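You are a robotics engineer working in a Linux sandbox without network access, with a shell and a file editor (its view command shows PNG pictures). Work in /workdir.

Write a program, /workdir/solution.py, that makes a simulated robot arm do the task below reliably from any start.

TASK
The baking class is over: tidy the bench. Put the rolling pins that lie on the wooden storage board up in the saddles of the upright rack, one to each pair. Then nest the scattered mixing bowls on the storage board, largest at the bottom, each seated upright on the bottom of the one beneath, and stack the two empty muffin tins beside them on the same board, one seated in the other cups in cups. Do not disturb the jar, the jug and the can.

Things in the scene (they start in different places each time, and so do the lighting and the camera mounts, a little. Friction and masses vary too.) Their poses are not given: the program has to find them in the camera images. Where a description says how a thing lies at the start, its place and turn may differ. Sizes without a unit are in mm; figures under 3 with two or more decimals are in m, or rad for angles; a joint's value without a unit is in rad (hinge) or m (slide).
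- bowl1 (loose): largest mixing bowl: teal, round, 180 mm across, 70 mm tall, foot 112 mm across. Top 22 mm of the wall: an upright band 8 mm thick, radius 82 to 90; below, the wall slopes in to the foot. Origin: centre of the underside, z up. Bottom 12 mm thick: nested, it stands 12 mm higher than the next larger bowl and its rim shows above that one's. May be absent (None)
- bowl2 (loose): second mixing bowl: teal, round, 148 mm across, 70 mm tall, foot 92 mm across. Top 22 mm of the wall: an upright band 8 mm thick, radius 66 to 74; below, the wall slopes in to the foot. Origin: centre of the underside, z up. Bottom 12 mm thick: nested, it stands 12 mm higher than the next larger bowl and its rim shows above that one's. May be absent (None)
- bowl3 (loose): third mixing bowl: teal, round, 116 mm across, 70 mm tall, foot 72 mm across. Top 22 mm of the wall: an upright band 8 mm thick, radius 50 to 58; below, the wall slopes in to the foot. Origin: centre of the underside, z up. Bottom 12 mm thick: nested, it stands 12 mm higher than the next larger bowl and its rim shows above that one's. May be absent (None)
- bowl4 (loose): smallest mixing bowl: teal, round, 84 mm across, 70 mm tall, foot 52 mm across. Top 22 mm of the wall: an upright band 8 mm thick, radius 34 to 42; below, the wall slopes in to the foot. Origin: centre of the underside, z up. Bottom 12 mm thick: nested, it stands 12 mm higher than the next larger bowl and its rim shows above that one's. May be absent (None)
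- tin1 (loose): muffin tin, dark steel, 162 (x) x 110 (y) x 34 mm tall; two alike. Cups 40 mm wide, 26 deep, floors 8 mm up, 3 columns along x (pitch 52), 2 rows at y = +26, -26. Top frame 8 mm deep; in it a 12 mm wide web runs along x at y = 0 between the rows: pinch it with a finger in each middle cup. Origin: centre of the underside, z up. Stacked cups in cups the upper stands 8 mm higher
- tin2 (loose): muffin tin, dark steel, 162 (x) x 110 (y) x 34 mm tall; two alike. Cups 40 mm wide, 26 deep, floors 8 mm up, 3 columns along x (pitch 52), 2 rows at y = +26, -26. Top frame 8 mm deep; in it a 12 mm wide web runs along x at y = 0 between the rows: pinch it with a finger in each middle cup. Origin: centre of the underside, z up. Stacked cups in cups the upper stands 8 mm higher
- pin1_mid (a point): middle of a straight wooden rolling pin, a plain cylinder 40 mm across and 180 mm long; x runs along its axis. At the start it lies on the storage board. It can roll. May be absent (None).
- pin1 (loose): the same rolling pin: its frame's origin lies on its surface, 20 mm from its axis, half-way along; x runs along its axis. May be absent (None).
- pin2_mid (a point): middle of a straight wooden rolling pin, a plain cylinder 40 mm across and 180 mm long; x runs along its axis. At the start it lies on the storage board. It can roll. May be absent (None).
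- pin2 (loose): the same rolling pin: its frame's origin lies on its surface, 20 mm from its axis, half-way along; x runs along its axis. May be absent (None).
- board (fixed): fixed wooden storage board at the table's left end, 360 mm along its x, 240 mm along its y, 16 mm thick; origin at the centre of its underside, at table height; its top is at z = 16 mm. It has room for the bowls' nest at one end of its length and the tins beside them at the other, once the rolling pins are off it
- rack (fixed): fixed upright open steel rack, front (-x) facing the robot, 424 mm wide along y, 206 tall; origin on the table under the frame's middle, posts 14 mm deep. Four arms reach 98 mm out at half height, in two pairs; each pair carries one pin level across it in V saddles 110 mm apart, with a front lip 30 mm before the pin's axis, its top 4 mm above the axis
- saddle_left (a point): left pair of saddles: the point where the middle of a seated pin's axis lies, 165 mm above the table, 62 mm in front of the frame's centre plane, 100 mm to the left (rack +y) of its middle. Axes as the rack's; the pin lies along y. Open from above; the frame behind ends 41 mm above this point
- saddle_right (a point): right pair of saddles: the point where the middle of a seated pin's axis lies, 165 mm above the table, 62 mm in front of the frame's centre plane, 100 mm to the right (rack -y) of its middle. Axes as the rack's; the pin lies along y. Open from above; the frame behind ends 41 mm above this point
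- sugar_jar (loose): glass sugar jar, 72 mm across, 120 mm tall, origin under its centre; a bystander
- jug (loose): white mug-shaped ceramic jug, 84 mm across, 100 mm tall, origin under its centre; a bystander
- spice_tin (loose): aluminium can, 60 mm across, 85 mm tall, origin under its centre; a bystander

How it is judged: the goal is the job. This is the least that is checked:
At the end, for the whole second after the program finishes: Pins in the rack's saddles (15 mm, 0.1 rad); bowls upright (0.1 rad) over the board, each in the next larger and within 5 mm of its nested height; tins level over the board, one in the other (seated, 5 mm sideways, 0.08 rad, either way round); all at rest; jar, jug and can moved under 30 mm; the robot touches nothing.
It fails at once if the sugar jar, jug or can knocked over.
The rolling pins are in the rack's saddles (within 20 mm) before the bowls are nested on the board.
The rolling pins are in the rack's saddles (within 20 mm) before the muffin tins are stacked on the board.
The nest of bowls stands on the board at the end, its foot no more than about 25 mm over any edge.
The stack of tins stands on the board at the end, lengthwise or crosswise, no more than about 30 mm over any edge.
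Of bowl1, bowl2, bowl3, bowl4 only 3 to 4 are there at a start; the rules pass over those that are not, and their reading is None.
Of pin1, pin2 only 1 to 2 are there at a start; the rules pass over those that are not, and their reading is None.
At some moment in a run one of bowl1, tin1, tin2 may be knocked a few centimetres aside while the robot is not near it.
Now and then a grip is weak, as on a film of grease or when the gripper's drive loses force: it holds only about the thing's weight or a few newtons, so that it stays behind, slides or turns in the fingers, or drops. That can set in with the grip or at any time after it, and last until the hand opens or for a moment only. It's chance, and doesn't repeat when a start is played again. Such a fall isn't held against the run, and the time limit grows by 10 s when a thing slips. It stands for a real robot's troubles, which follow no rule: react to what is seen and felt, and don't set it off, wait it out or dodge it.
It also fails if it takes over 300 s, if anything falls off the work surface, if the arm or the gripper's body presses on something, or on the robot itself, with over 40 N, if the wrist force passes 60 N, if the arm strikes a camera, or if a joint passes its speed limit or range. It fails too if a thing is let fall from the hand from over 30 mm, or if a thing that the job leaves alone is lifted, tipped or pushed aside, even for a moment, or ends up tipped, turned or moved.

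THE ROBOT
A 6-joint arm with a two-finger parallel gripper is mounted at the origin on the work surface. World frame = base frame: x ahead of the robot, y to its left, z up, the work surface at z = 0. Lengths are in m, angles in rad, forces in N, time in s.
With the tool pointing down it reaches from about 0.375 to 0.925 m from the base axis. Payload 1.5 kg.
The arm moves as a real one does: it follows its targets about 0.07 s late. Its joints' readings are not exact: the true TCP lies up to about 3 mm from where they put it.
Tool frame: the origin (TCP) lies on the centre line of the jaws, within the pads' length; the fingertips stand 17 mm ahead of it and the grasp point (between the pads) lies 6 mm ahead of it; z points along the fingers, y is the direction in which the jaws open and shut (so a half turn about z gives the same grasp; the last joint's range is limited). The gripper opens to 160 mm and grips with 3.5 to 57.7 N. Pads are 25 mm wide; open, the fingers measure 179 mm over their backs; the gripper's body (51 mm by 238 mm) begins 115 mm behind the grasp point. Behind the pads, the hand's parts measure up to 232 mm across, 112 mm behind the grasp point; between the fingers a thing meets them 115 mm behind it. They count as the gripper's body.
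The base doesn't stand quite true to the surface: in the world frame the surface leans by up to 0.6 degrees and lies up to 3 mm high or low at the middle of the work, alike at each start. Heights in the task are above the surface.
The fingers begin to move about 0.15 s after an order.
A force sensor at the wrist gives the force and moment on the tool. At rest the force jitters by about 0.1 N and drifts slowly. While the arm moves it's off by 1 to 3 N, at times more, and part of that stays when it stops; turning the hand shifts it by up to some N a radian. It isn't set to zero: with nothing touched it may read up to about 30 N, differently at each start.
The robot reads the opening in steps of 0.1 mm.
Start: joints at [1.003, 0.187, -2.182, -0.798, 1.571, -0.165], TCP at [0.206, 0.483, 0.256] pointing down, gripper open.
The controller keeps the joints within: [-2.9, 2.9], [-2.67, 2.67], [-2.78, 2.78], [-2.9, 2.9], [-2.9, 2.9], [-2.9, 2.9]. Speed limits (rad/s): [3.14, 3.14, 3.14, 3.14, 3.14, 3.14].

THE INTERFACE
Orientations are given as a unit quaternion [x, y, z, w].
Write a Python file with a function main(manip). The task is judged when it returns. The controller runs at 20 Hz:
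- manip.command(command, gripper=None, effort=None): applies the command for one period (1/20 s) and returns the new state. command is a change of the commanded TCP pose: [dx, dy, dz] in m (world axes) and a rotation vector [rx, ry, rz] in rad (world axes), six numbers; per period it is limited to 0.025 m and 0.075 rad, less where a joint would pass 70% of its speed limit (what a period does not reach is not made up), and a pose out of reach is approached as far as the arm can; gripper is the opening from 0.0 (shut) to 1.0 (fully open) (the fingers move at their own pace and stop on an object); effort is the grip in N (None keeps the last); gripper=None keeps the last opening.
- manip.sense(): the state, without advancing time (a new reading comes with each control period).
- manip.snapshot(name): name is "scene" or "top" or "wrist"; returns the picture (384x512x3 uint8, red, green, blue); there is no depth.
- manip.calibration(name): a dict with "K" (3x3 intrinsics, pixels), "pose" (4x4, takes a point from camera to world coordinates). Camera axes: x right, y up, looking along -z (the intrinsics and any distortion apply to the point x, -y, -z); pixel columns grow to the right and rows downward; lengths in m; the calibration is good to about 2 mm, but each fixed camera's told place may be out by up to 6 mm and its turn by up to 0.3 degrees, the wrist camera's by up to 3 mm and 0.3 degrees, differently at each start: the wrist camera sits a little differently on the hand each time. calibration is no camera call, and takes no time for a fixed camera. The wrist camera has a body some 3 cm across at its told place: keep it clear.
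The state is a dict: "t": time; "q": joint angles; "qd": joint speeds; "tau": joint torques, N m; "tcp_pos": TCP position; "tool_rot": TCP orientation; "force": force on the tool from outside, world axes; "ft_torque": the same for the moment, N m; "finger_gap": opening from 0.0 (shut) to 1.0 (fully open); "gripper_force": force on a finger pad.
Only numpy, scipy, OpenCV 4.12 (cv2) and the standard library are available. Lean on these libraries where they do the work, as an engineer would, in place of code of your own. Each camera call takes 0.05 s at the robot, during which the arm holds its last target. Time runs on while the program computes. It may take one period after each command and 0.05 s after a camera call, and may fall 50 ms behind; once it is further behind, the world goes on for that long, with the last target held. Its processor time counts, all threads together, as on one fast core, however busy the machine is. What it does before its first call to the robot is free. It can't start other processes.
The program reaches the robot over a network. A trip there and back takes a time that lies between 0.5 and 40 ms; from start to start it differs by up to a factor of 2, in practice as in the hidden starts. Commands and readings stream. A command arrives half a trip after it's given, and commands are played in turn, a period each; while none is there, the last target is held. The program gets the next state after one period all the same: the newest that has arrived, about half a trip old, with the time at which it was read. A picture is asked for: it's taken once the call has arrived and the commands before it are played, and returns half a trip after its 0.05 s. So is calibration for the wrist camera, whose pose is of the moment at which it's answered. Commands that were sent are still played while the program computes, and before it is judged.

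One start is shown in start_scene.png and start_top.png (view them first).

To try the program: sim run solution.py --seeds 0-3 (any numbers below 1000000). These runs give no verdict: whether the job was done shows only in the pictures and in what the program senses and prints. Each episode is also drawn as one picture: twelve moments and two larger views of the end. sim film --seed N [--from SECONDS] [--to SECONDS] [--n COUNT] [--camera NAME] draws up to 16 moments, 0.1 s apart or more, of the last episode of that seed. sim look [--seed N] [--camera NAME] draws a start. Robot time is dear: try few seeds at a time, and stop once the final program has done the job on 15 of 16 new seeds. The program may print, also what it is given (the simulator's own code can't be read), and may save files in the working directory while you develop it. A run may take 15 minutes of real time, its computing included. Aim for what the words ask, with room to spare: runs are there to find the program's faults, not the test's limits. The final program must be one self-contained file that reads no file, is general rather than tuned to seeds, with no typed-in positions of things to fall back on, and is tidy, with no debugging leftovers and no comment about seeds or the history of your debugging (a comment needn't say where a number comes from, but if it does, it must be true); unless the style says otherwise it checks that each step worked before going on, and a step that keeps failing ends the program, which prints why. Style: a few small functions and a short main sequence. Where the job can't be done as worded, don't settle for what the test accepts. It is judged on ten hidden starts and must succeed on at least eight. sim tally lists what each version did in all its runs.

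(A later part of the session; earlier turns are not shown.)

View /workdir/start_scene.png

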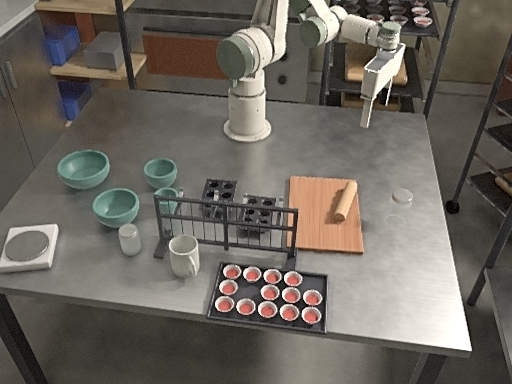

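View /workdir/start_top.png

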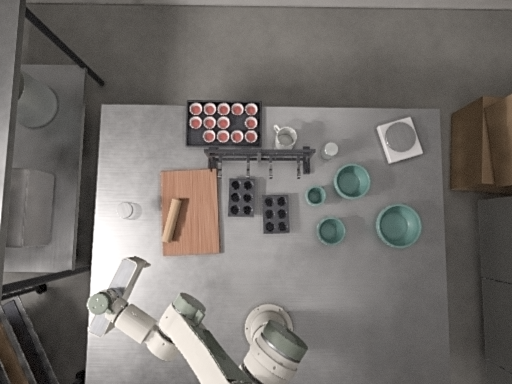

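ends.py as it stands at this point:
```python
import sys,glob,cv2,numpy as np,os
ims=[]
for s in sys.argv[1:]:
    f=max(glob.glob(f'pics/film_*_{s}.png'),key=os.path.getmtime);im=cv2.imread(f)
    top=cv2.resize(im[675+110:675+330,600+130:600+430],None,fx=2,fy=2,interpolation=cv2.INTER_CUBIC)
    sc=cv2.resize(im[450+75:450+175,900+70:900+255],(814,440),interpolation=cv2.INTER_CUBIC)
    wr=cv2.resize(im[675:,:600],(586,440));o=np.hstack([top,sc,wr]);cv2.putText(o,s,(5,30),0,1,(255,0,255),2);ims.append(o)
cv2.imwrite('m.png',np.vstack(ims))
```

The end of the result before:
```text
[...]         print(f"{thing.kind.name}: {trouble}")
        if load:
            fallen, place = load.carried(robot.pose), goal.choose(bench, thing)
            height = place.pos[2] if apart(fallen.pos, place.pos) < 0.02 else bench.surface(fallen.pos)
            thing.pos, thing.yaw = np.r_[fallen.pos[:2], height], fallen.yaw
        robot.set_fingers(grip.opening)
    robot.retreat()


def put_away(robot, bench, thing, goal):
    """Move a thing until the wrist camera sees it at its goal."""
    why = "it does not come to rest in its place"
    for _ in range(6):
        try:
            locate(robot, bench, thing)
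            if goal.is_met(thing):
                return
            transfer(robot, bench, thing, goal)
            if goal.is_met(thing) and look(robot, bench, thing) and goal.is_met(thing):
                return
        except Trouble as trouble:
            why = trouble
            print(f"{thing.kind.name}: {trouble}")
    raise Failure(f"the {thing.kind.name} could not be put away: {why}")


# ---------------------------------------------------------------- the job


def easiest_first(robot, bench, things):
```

```bash
cd /workdir && md5sum solution.py && sim run solution.py --seeds 200-203 2>&1 | tee v1.txt | grep -v drawn; python3 ends.py 200 201 202 203
```

View /workdir/m.png

```text
f5863f52662a9259edc79760b00473d6  solution.py
seed 200: ran (190.37 s, 4.55 s of it while the program computed)
  peaks (forces smoothed over 0.04 s; joint_speed as a share of its limit): {'wrist_N': 25.65, 'joint_speed': 0.48}
  printed:
    The bench is tidy.
seed 201: ran (163.9 s, 3.17 s of it while the program computed)
  peaks (forces smoothed over 0.04 s; joint_speed as a share of its limit): {'wrist_N': 19.11, 'joint_speed': 0.48}
  printed:
    The bench is tidy.
seed 202: ran (163.86 s, 3.85 s of it while the program computed)
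  peaks (forces smoothed over 0.04 s; joint_speed as a share of its limit): {'wrist_N': 20.51, 'joint_speed': 0.49}
  printed:
    The bench is tidy.
seed 203: ran (201.29 s, 3.17 s of it while the program computed)
  peaks (forces smoothed over 0.04 s; joint_speed as a share of its limit): {'wrist_N': 19.29, 'joint_speed': 0.52}
  printed:
    bowl4: the grip is weak
    bowl4: it slipped out of the fingers
    The bench is tidy.
4 run
```

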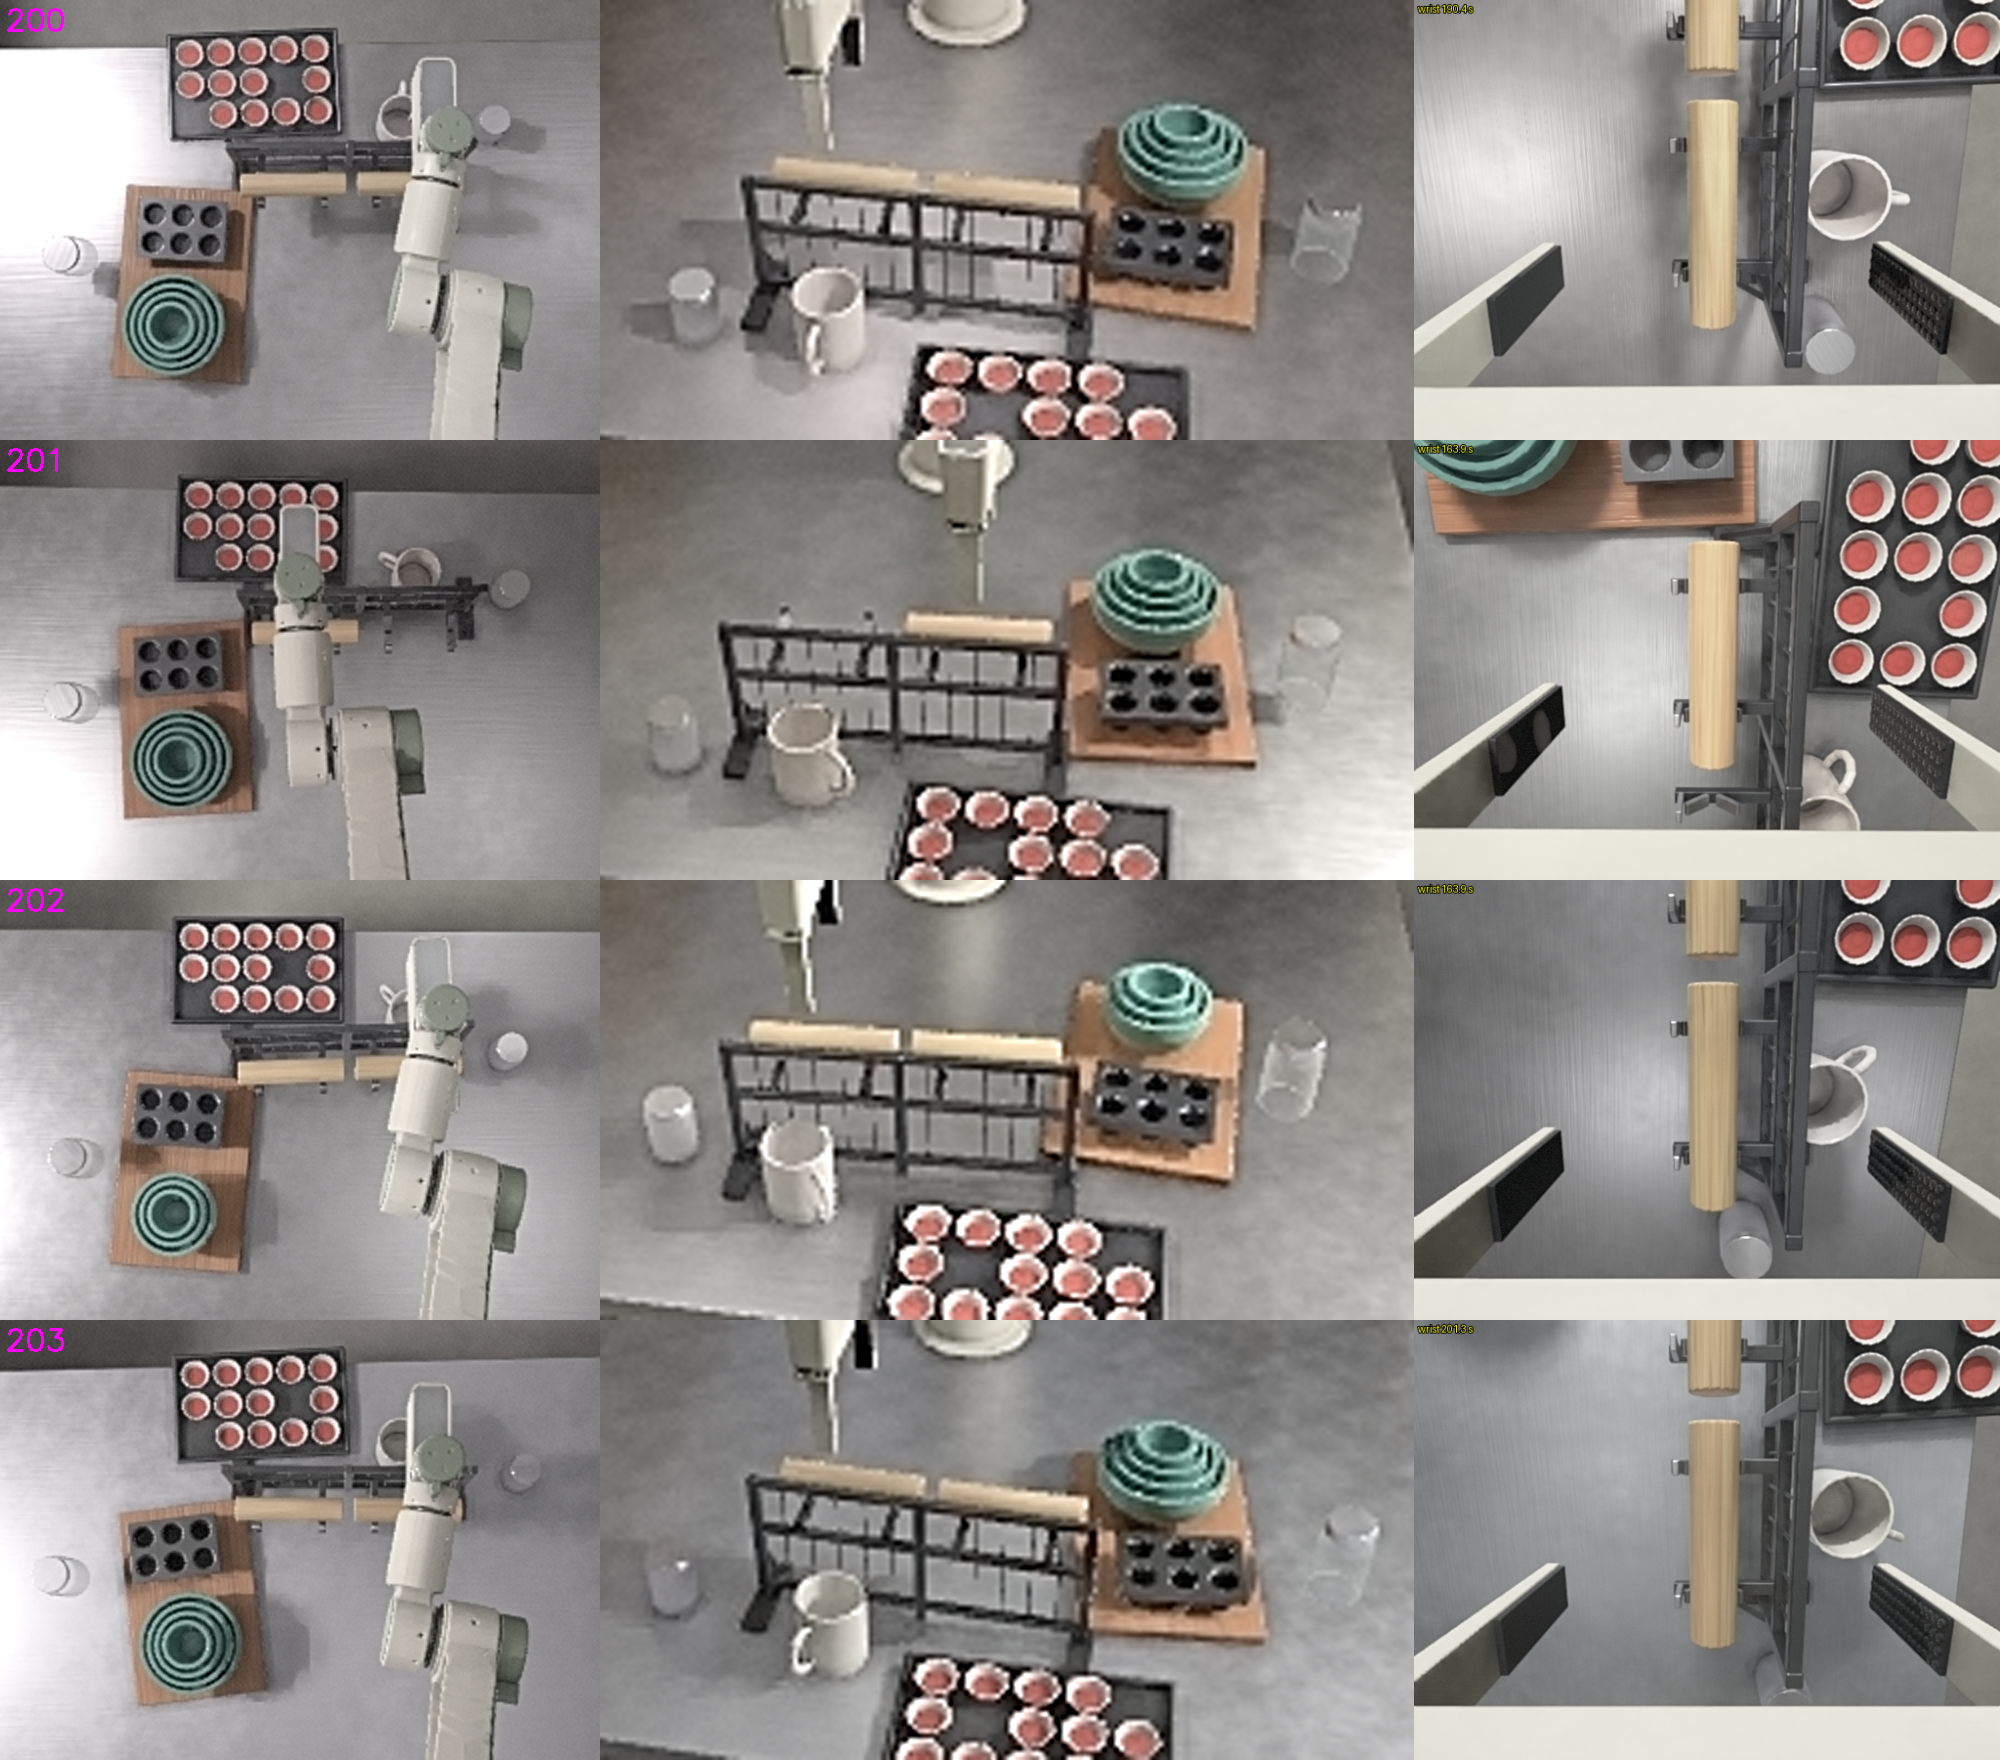

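```bash
cd /workdir && sed -i 's/top=cv2.resize(im\[675+110:675+330,600+130:600+430\],None,fx=2,fy=2,/top=cv2.resize(im[675+110:675+350,600+120:600+530],(752,440),/' ends.py; sim run solution.py --seeds 204-207 2>&1 | tee v2.txt | grep -v drawn; python3 ends.py 202 204 205 206 207
```

View /workdir/m.png

```text
seed 204: ran (144.03 s, 2.34 s of it while the program computed)
  peaks (forces smoothed over 0.04 s; joint_speed as a share of its limit): {'wrist_N': 20.12, 'joint_speed': 0.49}
  printed:
    The bench is tidy.
seed 205: ran (148.07 s, 2.02 s of it while the program computed)
  peaks (forces smoothed over 0.04 s; joint_speed as a share of its limit): {'wrist_N': 17.77, 'joint_speed': 0.48}
  printed:
    bowl2: the grip is weak
    The bench is tidy.
seed 206: ran (188.25 s, 3.29 s of it while the program computed)
  peaks (forces smoothed over 0.04 s; joint_speed as a share of its limit): {'wrist_N': 18.8, 'joint_speed': 0.49}
  printed:
    tin: it slipped out of the fingers
    The bench is tidy.
seed 207: ran (184.27 s, 2.83 s of it while the program computed)
  peaks (forces smoothed over 0.04 s; joint_speed as a share of its limit): {'wrist_N': 18.58, 'joint_speed': 0.47}
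  printed:
    bowl2: the grip is weak
    The bench is tidy.
4 run
```

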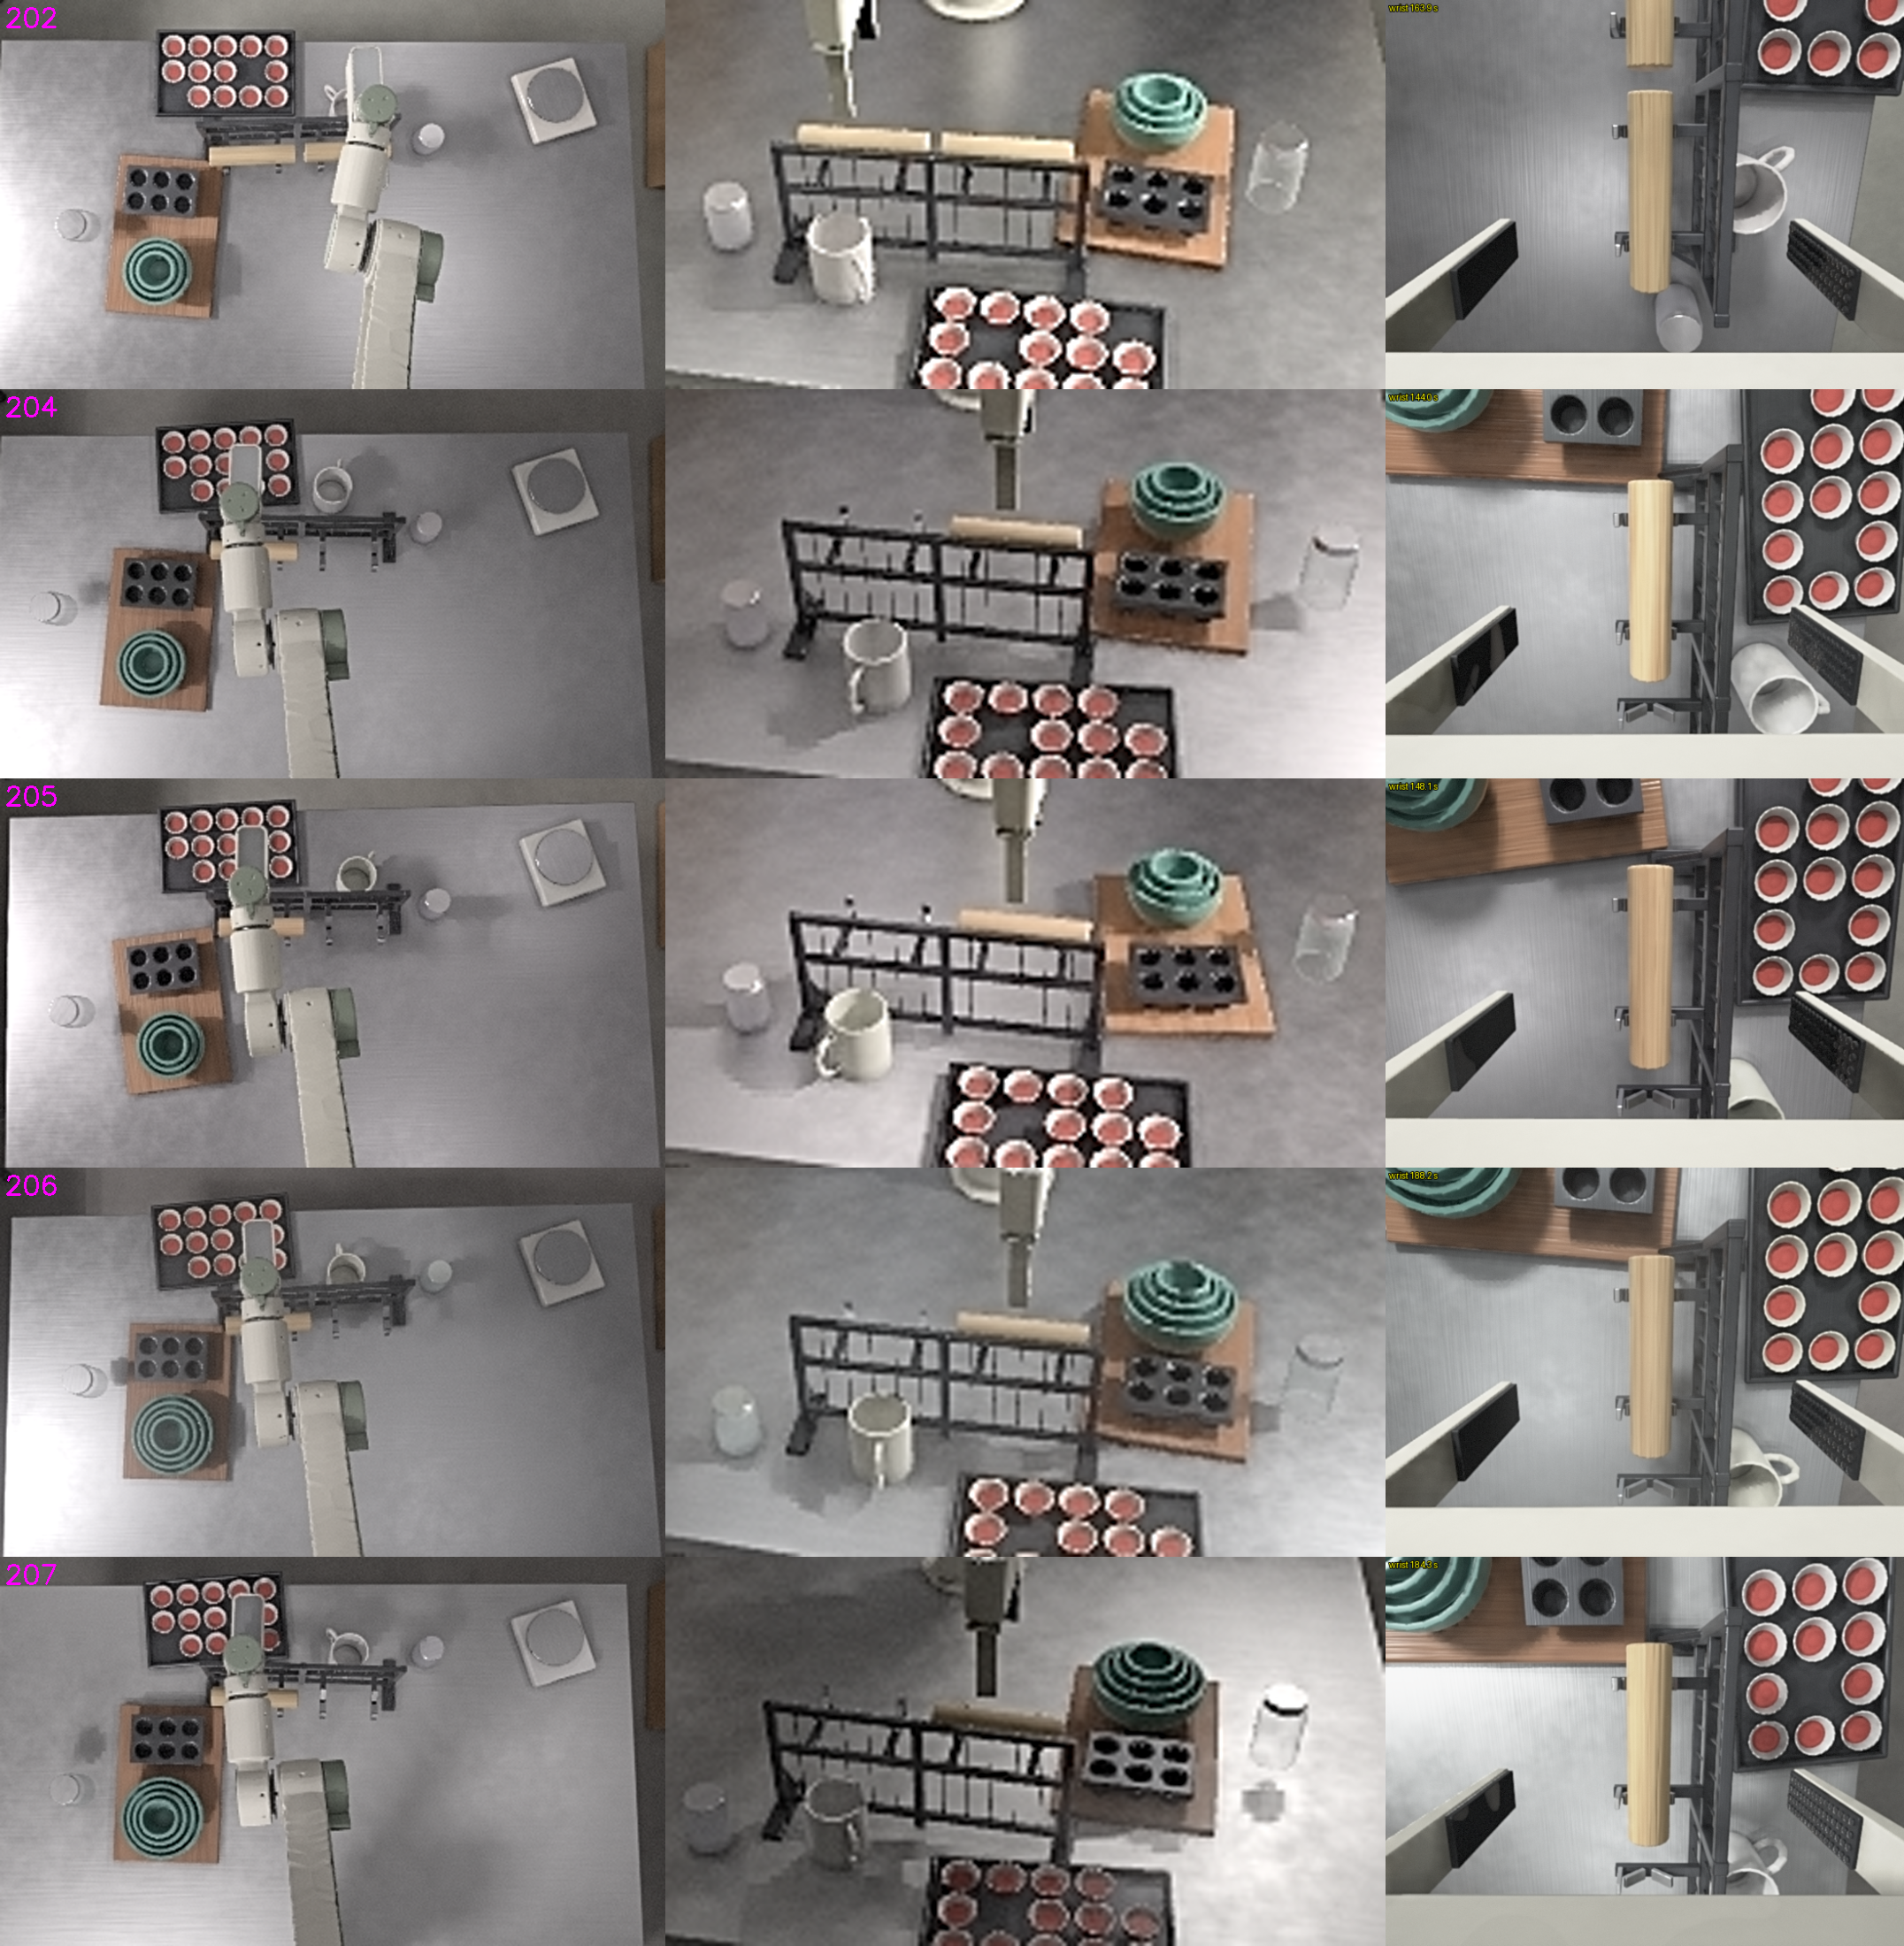

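```bash
cd /workdir && sim run solution.py --seeds 208-211 2>&1 | tee v3.txt | grep -v drawn; python3 ends.py 208 209 210 211
```

View /workdir/m.png

```text
seed 208: ran (183.21 s, 2.84 s of it while the program computed)
  peaks (forces smoothed over 0.04 s; joint_speed as a share of its limit): {'wrist_N': 19.01, 'joint_speed': 0.5}
  printed:
    tin: the grip is weak
    tin: it slipped out of the fingers
    The bench is tidy.
seed 209: ran (161.79 s, 1.51 s of it while the program computed)
  peaks (forces smoothed over 0.04 s; joint_speed as a share of its limit): {'wrist_N': 22.51, 'joint_speed': 0.49}
  printed:
    The bench is tidy.
seed 210: ran (192.77 s, 2.23 s of it while the program computed)
  peaks (forces smoothed over 0.04 s; joint_speed as a share of its limit): {'wrist_N': 22.68, 'joint_speed': 0.5}
  printed:
    pin: the grip is weak
    The bench is tidy.
seed 211: ran (163.06 s, 1.93 s of it while the program computed)
  peaks (forces smoothed over 0.04 s; joint_speed as a share of its limit): {'wrist_N': 24.75, 'joint_speed': 0.48}
  printed:
    The bench is tidy.
4 run
```

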